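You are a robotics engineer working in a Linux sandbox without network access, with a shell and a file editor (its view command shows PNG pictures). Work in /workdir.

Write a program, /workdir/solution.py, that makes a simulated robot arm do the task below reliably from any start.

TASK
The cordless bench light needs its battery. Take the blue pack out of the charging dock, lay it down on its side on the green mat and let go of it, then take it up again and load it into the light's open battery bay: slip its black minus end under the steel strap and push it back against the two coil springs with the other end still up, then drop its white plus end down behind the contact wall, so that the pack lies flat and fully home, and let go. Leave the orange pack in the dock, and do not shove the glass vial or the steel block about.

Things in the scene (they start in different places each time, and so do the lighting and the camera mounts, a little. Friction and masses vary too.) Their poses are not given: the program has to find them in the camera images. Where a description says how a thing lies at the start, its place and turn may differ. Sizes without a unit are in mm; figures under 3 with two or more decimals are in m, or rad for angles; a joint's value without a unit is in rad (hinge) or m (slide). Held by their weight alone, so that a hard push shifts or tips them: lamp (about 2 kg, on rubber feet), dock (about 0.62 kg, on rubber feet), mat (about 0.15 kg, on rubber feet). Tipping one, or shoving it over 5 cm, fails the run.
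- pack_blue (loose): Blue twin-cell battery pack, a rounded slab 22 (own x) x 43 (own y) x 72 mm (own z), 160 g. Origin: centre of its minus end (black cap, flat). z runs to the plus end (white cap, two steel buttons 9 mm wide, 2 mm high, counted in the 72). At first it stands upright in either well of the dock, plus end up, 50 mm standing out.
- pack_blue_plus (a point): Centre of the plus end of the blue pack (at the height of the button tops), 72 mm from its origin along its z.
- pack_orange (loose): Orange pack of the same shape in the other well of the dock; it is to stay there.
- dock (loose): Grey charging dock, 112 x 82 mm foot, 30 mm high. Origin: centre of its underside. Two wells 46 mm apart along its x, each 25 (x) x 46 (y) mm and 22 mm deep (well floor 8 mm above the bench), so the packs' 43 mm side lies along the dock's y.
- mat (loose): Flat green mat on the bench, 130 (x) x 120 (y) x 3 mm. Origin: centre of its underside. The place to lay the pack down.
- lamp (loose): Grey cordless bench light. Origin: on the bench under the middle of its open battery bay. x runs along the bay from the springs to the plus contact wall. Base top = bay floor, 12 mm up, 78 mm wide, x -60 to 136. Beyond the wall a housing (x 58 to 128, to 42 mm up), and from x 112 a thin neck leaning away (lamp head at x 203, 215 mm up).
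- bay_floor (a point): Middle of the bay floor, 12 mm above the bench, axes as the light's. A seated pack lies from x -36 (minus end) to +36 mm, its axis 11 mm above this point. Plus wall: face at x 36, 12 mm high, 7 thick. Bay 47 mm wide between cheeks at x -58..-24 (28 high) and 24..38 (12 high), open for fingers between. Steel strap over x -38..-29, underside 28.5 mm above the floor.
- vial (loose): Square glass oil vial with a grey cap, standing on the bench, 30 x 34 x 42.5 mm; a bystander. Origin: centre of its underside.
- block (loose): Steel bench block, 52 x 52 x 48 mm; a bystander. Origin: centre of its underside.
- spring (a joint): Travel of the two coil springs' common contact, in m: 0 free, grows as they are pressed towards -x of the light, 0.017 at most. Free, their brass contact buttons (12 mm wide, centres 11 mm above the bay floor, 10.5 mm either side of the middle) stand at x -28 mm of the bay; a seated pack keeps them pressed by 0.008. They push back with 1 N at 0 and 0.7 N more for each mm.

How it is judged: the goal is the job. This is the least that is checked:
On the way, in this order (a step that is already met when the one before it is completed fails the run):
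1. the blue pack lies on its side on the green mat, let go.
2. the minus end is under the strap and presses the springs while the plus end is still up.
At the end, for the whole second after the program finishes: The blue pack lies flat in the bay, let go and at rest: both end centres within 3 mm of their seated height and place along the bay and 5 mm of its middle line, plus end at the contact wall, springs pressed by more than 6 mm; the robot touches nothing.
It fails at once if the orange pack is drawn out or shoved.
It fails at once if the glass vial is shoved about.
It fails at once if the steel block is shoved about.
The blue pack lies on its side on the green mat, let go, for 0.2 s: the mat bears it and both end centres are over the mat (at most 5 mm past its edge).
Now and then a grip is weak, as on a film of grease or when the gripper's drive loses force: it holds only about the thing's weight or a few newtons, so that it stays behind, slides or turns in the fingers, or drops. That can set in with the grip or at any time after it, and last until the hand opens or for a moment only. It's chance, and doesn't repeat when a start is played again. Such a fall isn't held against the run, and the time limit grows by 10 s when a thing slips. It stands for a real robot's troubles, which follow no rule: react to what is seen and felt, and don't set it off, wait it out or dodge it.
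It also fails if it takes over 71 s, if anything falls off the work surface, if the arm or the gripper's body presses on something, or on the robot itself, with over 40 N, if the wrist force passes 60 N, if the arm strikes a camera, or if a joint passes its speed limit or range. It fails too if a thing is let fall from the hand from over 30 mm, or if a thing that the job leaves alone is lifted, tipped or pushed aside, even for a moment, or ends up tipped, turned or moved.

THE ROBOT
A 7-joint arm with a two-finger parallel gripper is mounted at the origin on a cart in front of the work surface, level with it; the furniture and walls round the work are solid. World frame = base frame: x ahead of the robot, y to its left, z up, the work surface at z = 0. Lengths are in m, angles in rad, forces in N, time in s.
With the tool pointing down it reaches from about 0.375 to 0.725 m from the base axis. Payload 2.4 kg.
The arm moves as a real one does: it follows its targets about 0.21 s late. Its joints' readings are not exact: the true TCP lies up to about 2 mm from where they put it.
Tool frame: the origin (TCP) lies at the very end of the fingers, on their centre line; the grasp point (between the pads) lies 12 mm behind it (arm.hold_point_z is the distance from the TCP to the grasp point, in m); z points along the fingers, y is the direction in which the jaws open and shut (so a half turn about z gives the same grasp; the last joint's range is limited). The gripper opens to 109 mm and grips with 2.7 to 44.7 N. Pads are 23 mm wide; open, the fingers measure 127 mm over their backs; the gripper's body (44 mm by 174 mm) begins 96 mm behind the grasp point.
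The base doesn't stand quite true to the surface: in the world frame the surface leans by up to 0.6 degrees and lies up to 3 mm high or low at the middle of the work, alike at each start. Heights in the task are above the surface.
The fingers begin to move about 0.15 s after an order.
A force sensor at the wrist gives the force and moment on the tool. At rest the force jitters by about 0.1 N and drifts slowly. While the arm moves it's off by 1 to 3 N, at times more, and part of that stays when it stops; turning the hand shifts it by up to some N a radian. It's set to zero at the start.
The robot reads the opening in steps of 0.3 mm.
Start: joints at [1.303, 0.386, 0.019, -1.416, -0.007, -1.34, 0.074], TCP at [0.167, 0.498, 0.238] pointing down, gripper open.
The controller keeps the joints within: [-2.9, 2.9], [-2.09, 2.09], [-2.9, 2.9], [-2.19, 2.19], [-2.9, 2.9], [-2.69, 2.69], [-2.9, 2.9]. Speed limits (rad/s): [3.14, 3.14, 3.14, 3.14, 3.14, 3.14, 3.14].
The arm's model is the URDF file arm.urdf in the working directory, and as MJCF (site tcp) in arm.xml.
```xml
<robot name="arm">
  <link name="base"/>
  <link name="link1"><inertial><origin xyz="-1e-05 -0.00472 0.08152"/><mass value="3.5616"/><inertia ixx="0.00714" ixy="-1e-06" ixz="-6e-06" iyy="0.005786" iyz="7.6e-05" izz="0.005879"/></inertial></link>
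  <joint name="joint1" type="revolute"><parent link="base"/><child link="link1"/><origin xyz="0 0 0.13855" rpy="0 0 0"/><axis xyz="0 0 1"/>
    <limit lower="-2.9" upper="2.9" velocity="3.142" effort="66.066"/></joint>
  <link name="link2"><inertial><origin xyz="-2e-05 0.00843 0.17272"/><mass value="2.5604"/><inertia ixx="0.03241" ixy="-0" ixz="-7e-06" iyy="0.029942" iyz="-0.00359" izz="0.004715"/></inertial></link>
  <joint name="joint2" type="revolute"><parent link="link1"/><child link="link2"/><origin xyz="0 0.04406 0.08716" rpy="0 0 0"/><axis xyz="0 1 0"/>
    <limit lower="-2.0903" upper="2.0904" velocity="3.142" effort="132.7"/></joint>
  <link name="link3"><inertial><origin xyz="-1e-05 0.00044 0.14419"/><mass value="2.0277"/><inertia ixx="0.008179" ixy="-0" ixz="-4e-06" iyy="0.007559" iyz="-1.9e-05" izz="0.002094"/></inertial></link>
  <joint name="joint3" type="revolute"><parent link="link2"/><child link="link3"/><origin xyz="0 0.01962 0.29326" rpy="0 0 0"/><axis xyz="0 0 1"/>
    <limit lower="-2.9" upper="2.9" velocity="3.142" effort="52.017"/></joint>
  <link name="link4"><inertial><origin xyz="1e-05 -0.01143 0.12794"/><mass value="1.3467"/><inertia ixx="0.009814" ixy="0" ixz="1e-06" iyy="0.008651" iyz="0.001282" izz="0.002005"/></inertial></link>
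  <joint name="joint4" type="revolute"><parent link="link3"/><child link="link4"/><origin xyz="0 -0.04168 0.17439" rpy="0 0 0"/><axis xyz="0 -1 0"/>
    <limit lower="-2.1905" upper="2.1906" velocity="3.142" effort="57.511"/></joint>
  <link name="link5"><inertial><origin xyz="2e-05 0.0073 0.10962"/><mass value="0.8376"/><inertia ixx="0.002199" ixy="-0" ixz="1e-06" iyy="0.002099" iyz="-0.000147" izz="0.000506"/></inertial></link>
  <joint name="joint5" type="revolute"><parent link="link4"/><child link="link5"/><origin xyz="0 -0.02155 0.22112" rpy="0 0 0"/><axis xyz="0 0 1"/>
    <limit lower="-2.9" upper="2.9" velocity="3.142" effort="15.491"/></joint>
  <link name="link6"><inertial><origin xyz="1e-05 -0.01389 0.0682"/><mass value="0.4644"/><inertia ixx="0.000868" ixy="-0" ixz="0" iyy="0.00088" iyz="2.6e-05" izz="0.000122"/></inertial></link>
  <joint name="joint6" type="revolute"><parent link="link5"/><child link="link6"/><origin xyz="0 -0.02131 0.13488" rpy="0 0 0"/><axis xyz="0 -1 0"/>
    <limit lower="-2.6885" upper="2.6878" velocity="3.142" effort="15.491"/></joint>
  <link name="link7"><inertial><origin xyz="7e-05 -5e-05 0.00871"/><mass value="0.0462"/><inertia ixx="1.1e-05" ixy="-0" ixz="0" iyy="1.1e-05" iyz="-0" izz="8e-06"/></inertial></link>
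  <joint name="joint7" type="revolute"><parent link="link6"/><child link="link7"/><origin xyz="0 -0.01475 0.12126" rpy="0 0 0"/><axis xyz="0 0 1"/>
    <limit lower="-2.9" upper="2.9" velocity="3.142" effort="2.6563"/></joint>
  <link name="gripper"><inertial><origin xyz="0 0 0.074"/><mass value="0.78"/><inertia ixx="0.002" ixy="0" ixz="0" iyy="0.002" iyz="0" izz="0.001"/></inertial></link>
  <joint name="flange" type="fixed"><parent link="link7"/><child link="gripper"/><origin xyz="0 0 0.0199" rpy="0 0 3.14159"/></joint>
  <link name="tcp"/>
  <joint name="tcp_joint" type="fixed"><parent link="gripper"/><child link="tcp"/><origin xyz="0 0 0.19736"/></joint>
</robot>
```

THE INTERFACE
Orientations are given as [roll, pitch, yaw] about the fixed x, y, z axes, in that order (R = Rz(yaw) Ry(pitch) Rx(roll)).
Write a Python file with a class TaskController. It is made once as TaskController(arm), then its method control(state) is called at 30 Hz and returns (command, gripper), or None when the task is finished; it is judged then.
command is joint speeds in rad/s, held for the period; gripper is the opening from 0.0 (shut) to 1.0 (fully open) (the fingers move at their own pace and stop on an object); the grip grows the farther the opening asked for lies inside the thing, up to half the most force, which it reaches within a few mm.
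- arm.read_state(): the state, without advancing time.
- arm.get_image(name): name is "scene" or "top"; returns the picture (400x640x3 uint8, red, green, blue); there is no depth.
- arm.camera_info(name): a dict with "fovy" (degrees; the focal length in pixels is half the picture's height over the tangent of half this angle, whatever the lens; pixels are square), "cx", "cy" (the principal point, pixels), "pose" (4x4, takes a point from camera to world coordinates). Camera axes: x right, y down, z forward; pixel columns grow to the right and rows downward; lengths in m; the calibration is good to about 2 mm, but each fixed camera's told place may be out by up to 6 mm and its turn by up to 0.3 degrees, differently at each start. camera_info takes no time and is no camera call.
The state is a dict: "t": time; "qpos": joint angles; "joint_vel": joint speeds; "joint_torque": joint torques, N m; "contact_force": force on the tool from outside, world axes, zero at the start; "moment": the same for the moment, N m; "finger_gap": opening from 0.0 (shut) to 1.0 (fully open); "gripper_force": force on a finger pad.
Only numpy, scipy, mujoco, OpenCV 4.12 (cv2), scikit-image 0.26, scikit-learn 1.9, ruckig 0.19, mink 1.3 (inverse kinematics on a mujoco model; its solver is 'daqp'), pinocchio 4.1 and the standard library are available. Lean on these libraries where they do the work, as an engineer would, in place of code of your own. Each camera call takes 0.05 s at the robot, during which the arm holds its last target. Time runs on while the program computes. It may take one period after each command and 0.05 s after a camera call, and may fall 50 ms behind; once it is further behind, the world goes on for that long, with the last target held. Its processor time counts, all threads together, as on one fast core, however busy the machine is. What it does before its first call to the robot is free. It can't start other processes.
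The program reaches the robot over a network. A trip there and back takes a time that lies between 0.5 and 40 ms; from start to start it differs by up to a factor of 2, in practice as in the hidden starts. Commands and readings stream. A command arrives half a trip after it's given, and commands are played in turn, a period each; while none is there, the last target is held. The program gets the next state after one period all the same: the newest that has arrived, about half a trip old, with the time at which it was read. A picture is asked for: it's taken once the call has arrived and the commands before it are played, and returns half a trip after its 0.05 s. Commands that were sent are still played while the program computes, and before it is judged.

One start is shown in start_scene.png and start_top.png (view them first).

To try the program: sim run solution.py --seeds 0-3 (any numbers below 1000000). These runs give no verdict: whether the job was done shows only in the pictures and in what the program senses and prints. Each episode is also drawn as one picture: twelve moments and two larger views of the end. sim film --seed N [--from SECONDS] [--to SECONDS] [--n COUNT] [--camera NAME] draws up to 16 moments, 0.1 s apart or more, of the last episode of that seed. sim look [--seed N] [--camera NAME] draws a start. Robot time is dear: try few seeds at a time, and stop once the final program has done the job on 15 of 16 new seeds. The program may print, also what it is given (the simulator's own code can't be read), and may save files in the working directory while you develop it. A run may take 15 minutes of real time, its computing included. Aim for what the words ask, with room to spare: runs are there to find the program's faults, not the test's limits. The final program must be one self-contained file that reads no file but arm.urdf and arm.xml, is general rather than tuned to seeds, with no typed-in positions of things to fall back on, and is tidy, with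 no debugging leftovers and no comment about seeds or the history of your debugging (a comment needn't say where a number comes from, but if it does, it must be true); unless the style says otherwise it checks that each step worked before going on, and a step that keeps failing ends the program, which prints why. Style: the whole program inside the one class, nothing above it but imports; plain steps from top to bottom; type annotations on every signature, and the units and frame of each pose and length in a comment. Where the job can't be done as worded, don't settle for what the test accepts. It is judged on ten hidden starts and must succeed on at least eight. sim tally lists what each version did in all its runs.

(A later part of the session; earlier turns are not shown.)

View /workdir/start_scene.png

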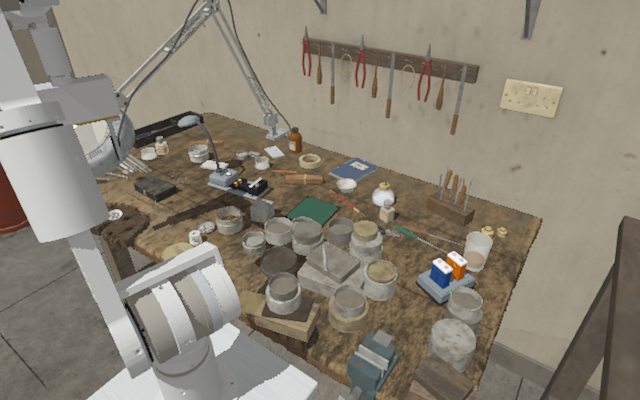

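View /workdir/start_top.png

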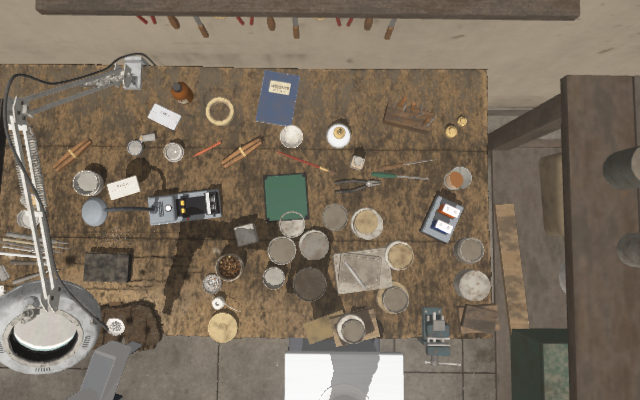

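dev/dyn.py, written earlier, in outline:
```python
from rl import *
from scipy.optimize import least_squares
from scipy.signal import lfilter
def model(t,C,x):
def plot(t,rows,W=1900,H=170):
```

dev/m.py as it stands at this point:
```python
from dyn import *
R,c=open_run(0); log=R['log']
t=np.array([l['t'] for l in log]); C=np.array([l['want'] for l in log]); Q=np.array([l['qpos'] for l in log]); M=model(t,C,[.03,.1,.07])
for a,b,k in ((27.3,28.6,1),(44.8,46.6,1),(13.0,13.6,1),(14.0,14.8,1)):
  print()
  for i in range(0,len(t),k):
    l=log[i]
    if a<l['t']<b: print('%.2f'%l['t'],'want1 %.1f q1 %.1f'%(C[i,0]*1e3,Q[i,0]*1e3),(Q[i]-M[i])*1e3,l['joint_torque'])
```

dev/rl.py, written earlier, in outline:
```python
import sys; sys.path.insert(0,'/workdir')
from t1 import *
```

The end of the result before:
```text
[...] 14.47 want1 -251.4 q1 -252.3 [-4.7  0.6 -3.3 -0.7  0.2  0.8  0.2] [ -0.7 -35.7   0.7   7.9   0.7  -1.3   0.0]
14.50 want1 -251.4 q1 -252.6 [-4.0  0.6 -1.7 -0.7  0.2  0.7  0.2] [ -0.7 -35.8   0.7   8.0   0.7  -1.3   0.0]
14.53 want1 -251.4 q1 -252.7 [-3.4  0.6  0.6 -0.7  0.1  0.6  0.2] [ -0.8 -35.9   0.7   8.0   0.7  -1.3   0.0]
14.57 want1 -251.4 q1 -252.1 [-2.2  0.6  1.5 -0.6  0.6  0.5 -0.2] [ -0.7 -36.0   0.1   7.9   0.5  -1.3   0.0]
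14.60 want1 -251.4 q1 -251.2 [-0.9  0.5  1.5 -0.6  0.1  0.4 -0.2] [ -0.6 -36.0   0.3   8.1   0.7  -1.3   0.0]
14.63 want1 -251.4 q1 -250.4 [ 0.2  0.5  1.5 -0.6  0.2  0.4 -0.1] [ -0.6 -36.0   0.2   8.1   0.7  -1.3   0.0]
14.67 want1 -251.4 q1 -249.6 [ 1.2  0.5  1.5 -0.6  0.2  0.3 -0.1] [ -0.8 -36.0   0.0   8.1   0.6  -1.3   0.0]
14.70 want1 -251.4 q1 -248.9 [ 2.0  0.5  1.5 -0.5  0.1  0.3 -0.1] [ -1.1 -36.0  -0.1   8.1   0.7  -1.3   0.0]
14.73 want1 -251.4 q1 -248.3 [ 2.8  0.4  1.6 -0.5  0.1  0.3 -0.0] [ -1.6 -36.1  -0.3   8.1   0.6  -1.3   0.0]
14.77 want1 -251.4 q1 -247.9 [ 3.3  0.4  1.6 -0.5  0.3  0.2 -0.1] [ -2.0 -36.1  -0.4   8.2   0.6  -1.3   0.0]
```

```bash
cd /workdir; cat > dev/m.py <<'E'
from dyn import *
R,c=open_run(0); log=R['log']
np.set_printoptions(precision=2)
for l in log[::4]:
    if 34.3<l['t']<37 or 42.8<l['t']<45.4:
        T=c._tool(l['qpos']); print('%.2f'%l['t'],l['qpos'],l['joint_torque'],*[c.config.get_transform_frame_to_world(k,'body').translation() for k in('link4','link6')])
v=R['views'][9]; cv2.imwrite('pics/a.png',cv2.resize(np.hstack([v['top'][:,:400],v['scene'][:,:400]]),None,fx=2.3,fy=2.3,interpolation=cv2.INTER_CUBIC)[...,::-1])
E
python dev/m.py
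```

View /workdir/pics/a.png

```text
34.42 [ 0.77  1.03 -0.02 -0.89 -0.14 -1.49 -0.49] [  0.23 -42.21  -1.86  10.67  -0.41  -0.76  -0.04] [0.27 0.30 0.47] [0.55 0.50 0.35]
34.56 [ 0.77  1.02 -0.01 -0.87 -0.14 -1.52 -0.49] [ -1.43 -39.13  -1.53   9.94  -0.58  -0.75  -0.04] [0.27 0.29 0.47] [0.55 0.50 0.36]
34.69 [ 0.77  1.00 -0.01 -0.83 -0.14 -1.57 -0.50] [ -1.39 -38.05  -1.43   9.81  -0.70  -0.72  -0.04] [0.27 0.29 0.48] [0.55 0.50 0.39]
34.83 [ 0.77  0.98 -0.01 -0.80 -0.14 -1.61 -0.51] [ -1.39 -36.56  -1.29   9.42  -0.86  -0.68  -0.04] [0.26 0.29 0.48] [0.55 0.50 0.41]
34.96 [ 0.77  0.98 -0.01 -0.78 -0.14 -1.64 -0.51] [ -1.81 -36.73  -1.44   9.56  -1.05  -0.69  -0.04] [0.26 0.28 0.49] [0.55 0.50 0.43]
35.09 [ 0.77  0.97 -0.01 -0.77 -0.14 -1.65 -0.51] [ -1.33 -37.62  -1.35   9.88  -0.99  -0.70  -0.04] [0.26 0.28 0.49] [0.55 0.49 0.43]
35.23 [ 0.77  0.97 -0.01 -0.77 -0.14 -1.66 -0.51] [ -1.33 -37.89  -1.37   9.98  -1.00  -0.71  -0.05] [0.26 0.28 0.49] [0.55 0.49 0.43]
35.36 [ 0.77  0.97 -0.01 -0.77 -0.14 -1.66 -0.51] [ -1.36 -37.96  -1.38  10.01  -1.01  -0.71  -0.04] [0.26 0.28 0.49] [0.55 0.49 0.43]
35.92 [ 0.77  0.97 -0.01 -0.77 -0.14 -1.66 -0.51] [ -1.19 -37.91  -1.39  10.04  -1.01  -0.73   0.05] [0.26 0.28 0.49] [0.55 0.49 0.43]
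36.06 [ 0.77  0.97 -0.01 -0.77 -0.14 -1.66 -0.50] [ -0.08 -35.94  -1.46  10.16  -1.04  -0.71   0.05] [0.26 0.28 0.49] [0.55 0.49 0.43]
36.19 [ 0.77  0.97 -0.01 -0.76 -0.14 -1.67 -0.42] [  1.40 -29.79  -1.66  10.21  -1.03  -0.72   0.05] [0.26 0.28 0.49] [0.55 0.49 0.44]
36.33 [ 0.77  0.97 -0.01 -0.74 -0.15 -1.69 -0.25] [  1.39 -25.96  -2.05   9.96  -1.03  -0.72   0.05] [0.26 0.28 0.49] [0.55 0.50 0.44]
36.46 [ 0.77  0.98 -0.01 -0.72 -0.16 -1.71 -0.01] [  1.39 -26.38  -2.60  10.01  -1.05  -0.73   0.05] [0.26 0.29 0.49] [0.55 0.50 0.44]
36.59 [ 0.77  0.99 -0.01 -0.70 -0.18 -1.74  0.27] [  1.29 -26.52  -3.28   9.97  -1.07  -0.75   0.04] [0.26 0.29 0.48] [0.55 0.50 0.45]
36.73 [ 0.78  1.00 -0.01 -0.68 -0.19 -1.76  0.57] [  1.29 -26.63  -3.33   9.93  -1.09  -0.77   0.04] [0.26 0.29 0.48] [0.55 0.51 0.45]
36.86 [ 0.79  1.01 -0.01 -0.66 -0.20 -1.78  0.87] [  1.29 -26.75  -3.36   9.89  -1.12  -0.79   0.04] [0.26 0.30 0.47] [0.55 0.52 0.44]
36.99 [ 0.80  1.02 -0.01 -0.65 -0.21 -1.79  1.18] [  1.29 -26.87  -3.42   9.85  -1.14  -0.81   0.04] [0.26 0.30 0.47] [0.54 0.52 0.44]
42.92 [ 0.84  1.14 -0.02 -0.70 -0.27 -1.69  2.78] [ -0.74 -31.15  -2.76   9.58  -0.56  -0.49   0.05] [0.27 0.33 0.42] [0.53 0.55 0.33]
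43.05 [ 0.84  1.14 -0.02 -0.70 -0.27 -1.69  2.78] [  0.27 -32.47  -2.47   9.66  -0.56  -0.76   0.03] [0.27 0.33 0.42] [0.53 0.55 0.33]
43.18 [ 0.84  1.14 -0.02 -0.69 -0.27 -1.70  2.78] [  1.39 -43.13  -2.42  10.41  -0.77  -1.06  -0.04] [0.27 0.33 0.42] [0.53 0.55 0.33]
43.32 [ 0.84  1.13 -0.02 -0.68 -0.27 -1.73  2.77] [  1.52 -41.49  -2.75  10.11  -1.29  -1.00  -0.05] [0.27 0.33 0.43] [0.53 0.56 0.35]
43.45 [ 0.84  1.11 -0.02 -0.64 -0.27 -1.78  2.75] [  1.28 -39.90  -3.19   9.80  -1.28  -0.96  -0.04] [0.26 0.33 0.43] [0.53 0.56 0.37]
43.58 [ 0.84  1.10 -0.03 -0.60 -0.28 -1.83  2.74] [  6.82 -43.38  -0.65  13.78  -0.58  -0.85  -0.04] [0.26 0.32 0.44] [0.54 0.55 0.39]
43.72 [ 0.83  1.10 -0.03 -0.57 -0.28 -1.86  2.73] [  7.39 -39.53   0.12  12.07  -0.76  -0.92  -0.04] [0.26 0.32 0.44] [0.54 0.55 0.41]
43.85 [ 0.83  1.10 -0.03 -0.56 -0.28 -1.88  2.72] [ 10.71 -41.73   0.66  11.93  -0.72  -0.83  -0.04] [0.26 0.32 0.44] [0.54 0.55 0.42]
43.98 [ 0.83  1.09 -0.03 -0.55 -0.28 -1.88  2.72] [ 11.41 -37.75   0.71  10.85  -0.81  -0.93  -0.04] [0.26 0.32 0.44] [0.53 0.55 0.42]
44.12 [ 0.84  1.09 -0.03 -0.55 -0.28 -1.88  2.72] [ 12.96 -36.71   1.07  10.43  -0.92  -0.93  -0.04] [0.26 0.32 0.44] [0.53 0.55 0.42]
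44.98 [ 0.84  1.09 -0.03 -0.55 -0.28 -1.88  2.72] [ 23.61 -29.46   4.11   7.64  -0.92  -0.86  -0.05] [0.26 0.32 0.44] [0.53 0.55 0.42]
45.12 [ 0.84  1.09 -0.02 -0.56 -0.28 -1.87  2.72] [ 20.65 -38.74   3.09   7.28  -0.23  -0.47  -0.04] [0.26 0.32 0.44] [0.53 0.56 0.42]
45.25 [ 0.84  1.06 -0.01 -0.62 -0.26 -1.83  2.72] [  4.44 -46.38  -2.21   7.61  -0.85  -0.74  -0.04] [0.25 0.32 0.46] [0.52 0.55 0.43]
45.38 [ 0.85  0.98 -0.01 -0.73 -0.24 -1.71  2.71] [ -2.90 -38.56  -1.66   6.09  -0.42  -0.30  -0.04] [0.24 0.31 0.49] [0.50 0.54 0.44]
[ WARN:0@1.154] global loadsave.cpp:1063 imwrite_ Unsupported depth image for selected encoder is fallbacked to CV_8U.
```

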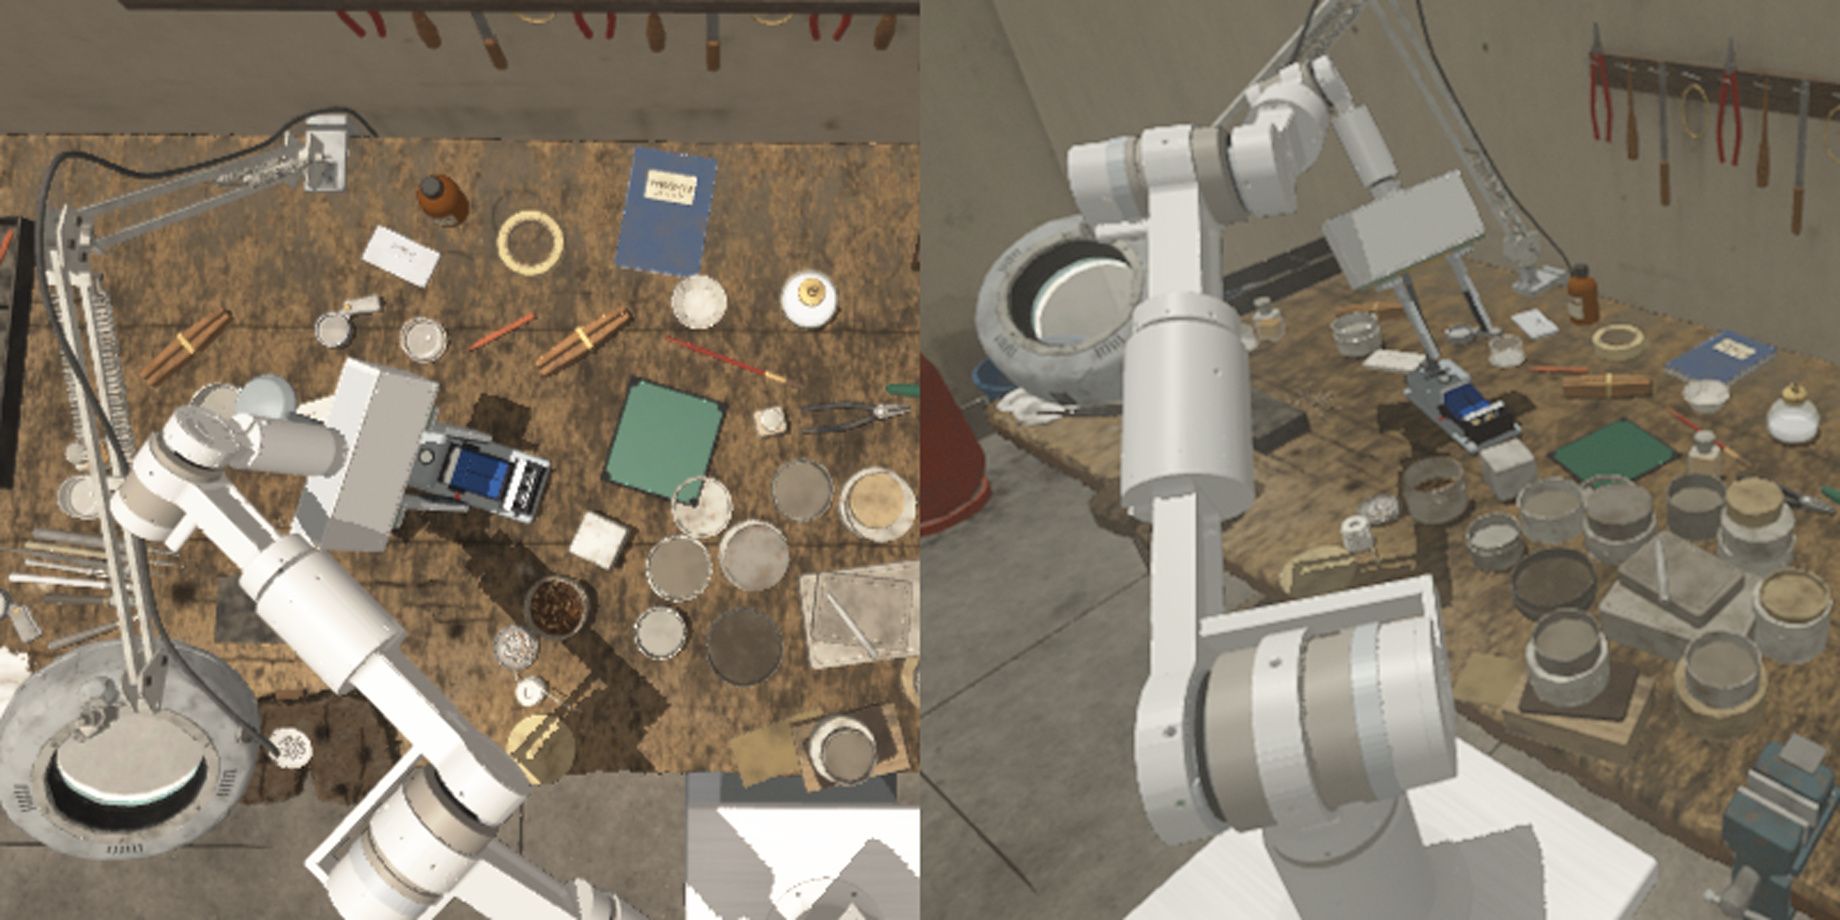

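```bash
cd /workdir; cat > dev/m.py <<'E'
from rl import *
from scipy.optimize import least_squares, minimize
np.set_printoptions(precision=2)
R,c=open_run(0); cam=pickle.load(open('data/cam0.pkl','rb')); c.camera=cam
def ray(n,uv):
    i=R['info'][n]; f=200/np.tan(np.radians(i['fovy'])/2); return cam[n][:3,:3]@[uv[0]-i['cx'],uv[1]-i['cy'],f]
# magnifier arm: plane from the scene picture, rays from the top picture
n=np.cross(ray('scene',(178,3)),ray('scene',(108,88)))
for uv in ((33,120),(42,180),(50,230),(58,280)):
    d=ray('top',uv); o=cam['top'][:3,3]; print('magnifier arm',(o+d*((cam['scene'][:3,3]-o)@n)/(d@n))*1e3)
a,b=ray('top',(52,335)),ray('scene',(72,135)); s=np.linalg.lstsq(np.c_[a,-b],cam['scene'][:3,3]-cam['top'][:3,3],rcond=None)[0]; print('head',(cam['top'][:3,3]+a*s[0])*1e3)
log,shots=pickle.load(open('data/ex1.pkl','rb'))
ex=[]
for s in shots[1:]:
    c.arm=Arm({'state':s['st'],**{n:[s[n]] for n in c.CAMERAS}}); ex.append(c._look())
V=[R['views'][i] for i in (1,2,5,6,7,8)]+ex
def hand(inner,p):
    bx,by,b0,b1,fw,fi,fo,tip,pw,pl=p
    return [(-bx,bx,-by,by,-b1,-b0,0,'')]+[(-fw,fw,*sorted((s*(inner+fi),s*(inner+fo))),-96,tip,0,'') for s in(1,-1)]
p=np.array([22.3,86.8,116,198,12.5,3,10,-2,11.5,50])
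for it in range(6):
    E=[]
    for v in V:
        inner=v['hand'][1][2]-3; H=hand(inner,p); occ=v['links']+[([(-15,15,-inner-35,inner+35,-110,-92,0,'')],v['tool'])]
        for n in c.CAMERAS:
            e=c._edges(v,n,H,v['tool'],occ,1.5); P=e[0]*1e3
            # d(point)/d(param)
            J=np.zeros((len(P),3,10)); body=P[:,2]<-110; on=lambda a,b:np.isclose(abs(a),abs(b),atol=1e-4)
            J[:,0,0]=body*on(P[:,0],p[0])*np.sign(P[:,0]); J[:,1,1]=body*on(P[:,1],p[1])*np.sign(P[:,1]); J[:,2,2]=-1.*on(P[:,2],p[2]); J[:,2,3]=-1.*on(P[:,2],p[3])
            J[:,0,4]=~body*on(P[:,0],p[4])*np.sign(P[:,0]); J[:,1,5]=~body*on(P[:,1],inner+p[5])*np.sign(P[:,1]); J[:,1,6]=~body*on(P[:,1],inner+p[6])*np.sign(P[:,1]); J[:,2,7]=~body*on(P[:,2],p[7])
            E.append((v,n,e,J))
    def res(x):
        cm={n:R['info'][n]['pose']@c._pose(x[6*k:6*k+3]*.004,x[6*k+3:6*k+6]*.003) for k,n in enumerate(c.CAMERAS)}; res.cm=cm
        return np.r_[np.concatenate([c._misfit(n,cm[n],v['tool'],(e[0]+J@x[12:]/1e3,*e[1:])) for v,n,e,J in E]),x[:12]*1.5,x[12:]*.1]
    s=least_squares(res,np.zeros(22),method='lm'); res(s.x); cam.update(res.cm); p=p+s.x[12:]; print(s.x[:12],p,round(s.cost,1))
for v,n,(P,f,nn,w),J in E:
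    r=((c._project(n,cam[n],c._apply(v['tool'],P))-f)*nn).sum(1); body=P[:,2]<-.11
    print(n,v['tool'][:3,3]*1e3,*[least_squares(lambda d:np.r_[(r+nn@d)[m]*w[m],d*.3],[0,0],loss='cauchy',f_scale=.3).x for m in (body,~body)])
pickle.dump(cam,open('data/cam0.pkl','wb'))
o=[]
for k in (18,19,14,15,6,7,22,23):
    v,n,(P,f,nn,w),J=E[k]; uv=c._project(n,cam[n],c._apply(v['tool'],P)); o.append(show(v[n].astype(np.uint8),uv[w>0],c._project(n,cam[n],c._apply(v['tool'],[0,0,-.04])),48,48,10))
cv2.imwrite('pics/a.png',np.vstack([np.hstack(o[:4]),np.hstack(o[4:])])[...,::-1])
E
python dev/m.py
```

View /workdir/pics/a.png

```text
magnifier arm [656.15 603.77 520.35]
magnifier arm [559.01 617.63 455.81]
magnifier arm [467.86 629.20 396.17]
magnifier arm [365.85 642.16 329.42]
head [235.21 698.19 230.38]
[-0.20  0.65  0.62 -0.53  0.61 -0.64 -1.15 -0.33  0.80 -0.92  0.88 -0.91] [ 22.24  86.84 116.14 198.23  12.28   2.84   9.91  -1.62  11.50  50.00] 199.4
[-0.16  0.66  0.61 -0.52  0.57 -0.64 -1.14 -0.36  0.80 -0.94  0.87 -0.91] [ 22.23  86.84 116.13 198.26  12.24   2.83   9.91  -1.38  11.50  50.00] 199.4
[-0.16  0.65  0.61 -0.53  0.58 -0.65 -1.14 -0.37  0.79 -0.96  0.87 -0.90] [ 22.24  86.84 116.14 198.24  12.21   2.82   9.90  -1.27  11.50  50.00] 200.2
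[-0.16  0.65  0.62 -0.53  0.58 -0.64 -1.14 -0.36  0.79 -0.94  0.87 -0.91] [ 22.23  86.84 116.13 198.25  12.20   2.81   9.91  -1.21  11.50  50.00] 200.4
[-0.17  0.65  0.62 -0.52  0.58 -0.65 -1.14 -0.35  0.79 -0.94  0.87 -0.91] [ 22.23  86.84 116.14 198.24  12.21   2.81   9.91  -1.21  11.50  50.00] 201.6
[-0.17  0.65  0.62 -0.52  0.58 -0.65 -1.14 -0.35  0.80 -0.94  0.87 -0.91] [ 22.23  86.84 116.13 198.25  12.20   2.80   9.90  -1.22  11.50  50.00] 201.0
top [564.29 -89.59 120.92] [0.51 0.17] [0.74 0.74]
scene [564.29 -89.59 120.92] [0.17 0.11] [0.40 0.10]
top [ 538.15 -225.69  104.82] [-0.30  0.08] [-0.01  0.02]
scene [ 538.15 -225.69  104.82] [-0.06  0.11] [-0.38  0.52]
top [574.07 187.72  52.79] [ 0.17 -0.11] [ 0.42 -0.20]
scene [574.07 187.72  52.79] [-0.08  0.23] [-0.04  0.09]
top [535.84 411.97  73.82] [-0.13 -0.47] [-0.43 -0.16]
scene [535.84 411.97  73.82] [-0.09 -0.22] [-0.14 -0.99]
top [530.38 387.35 110.78] [0.04 0.00] [-0.08  0.06]
scene [530.38 387.35 110.78] [-0.10  0.05] [-0.17 -0.22]
top [531.13 386.02  67.32] [-0.01  0.11] [-0.34 -0.21]
scene [531.13 386.02  67.32] [0.02 0.03] [0.33 0.22]
top [ 529.36 -223.41  131.53] [-0.21  0.14] [0.08 0.36]
scene [ 529.36 -223.41  131.53] [0.07 0.13] [-0.19  0.26]
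top [ 529.49 -223.07  131.47] [-0.12  0.11] [0.23 0.06]
scene [ 529.49 -223.07  131.47] [0.07 0.09] [-0.29  0.62]
top [ 550.17 -123.60  131.13] [ 0.48 -0.07] [0.56 0.14]
scene [ 550.17 -123.60  131.13] [ 0.36 -0.21] [ 0.24 -0.24]
top [576.26 185.68  59.54] [-0.06 -0.02] [ 0.49 -0.14]
scene [576.26 185.68  59.54] [-0.40  0.44] [-0.17  0.13]
top [533.15 397.32  81.36] [ 0.10 -0.34] [-0.05  0.11]
scene [533.15 397.32  81.36] [ 0.01 -0.07] [0.03 0.26]
top [532.68 397.55 101.60] [-0.03 -0.00] [0.73 0.33]
scene [532.68 397.55 101.60] [-0.02  0.06] [-0.00  0.07]
```

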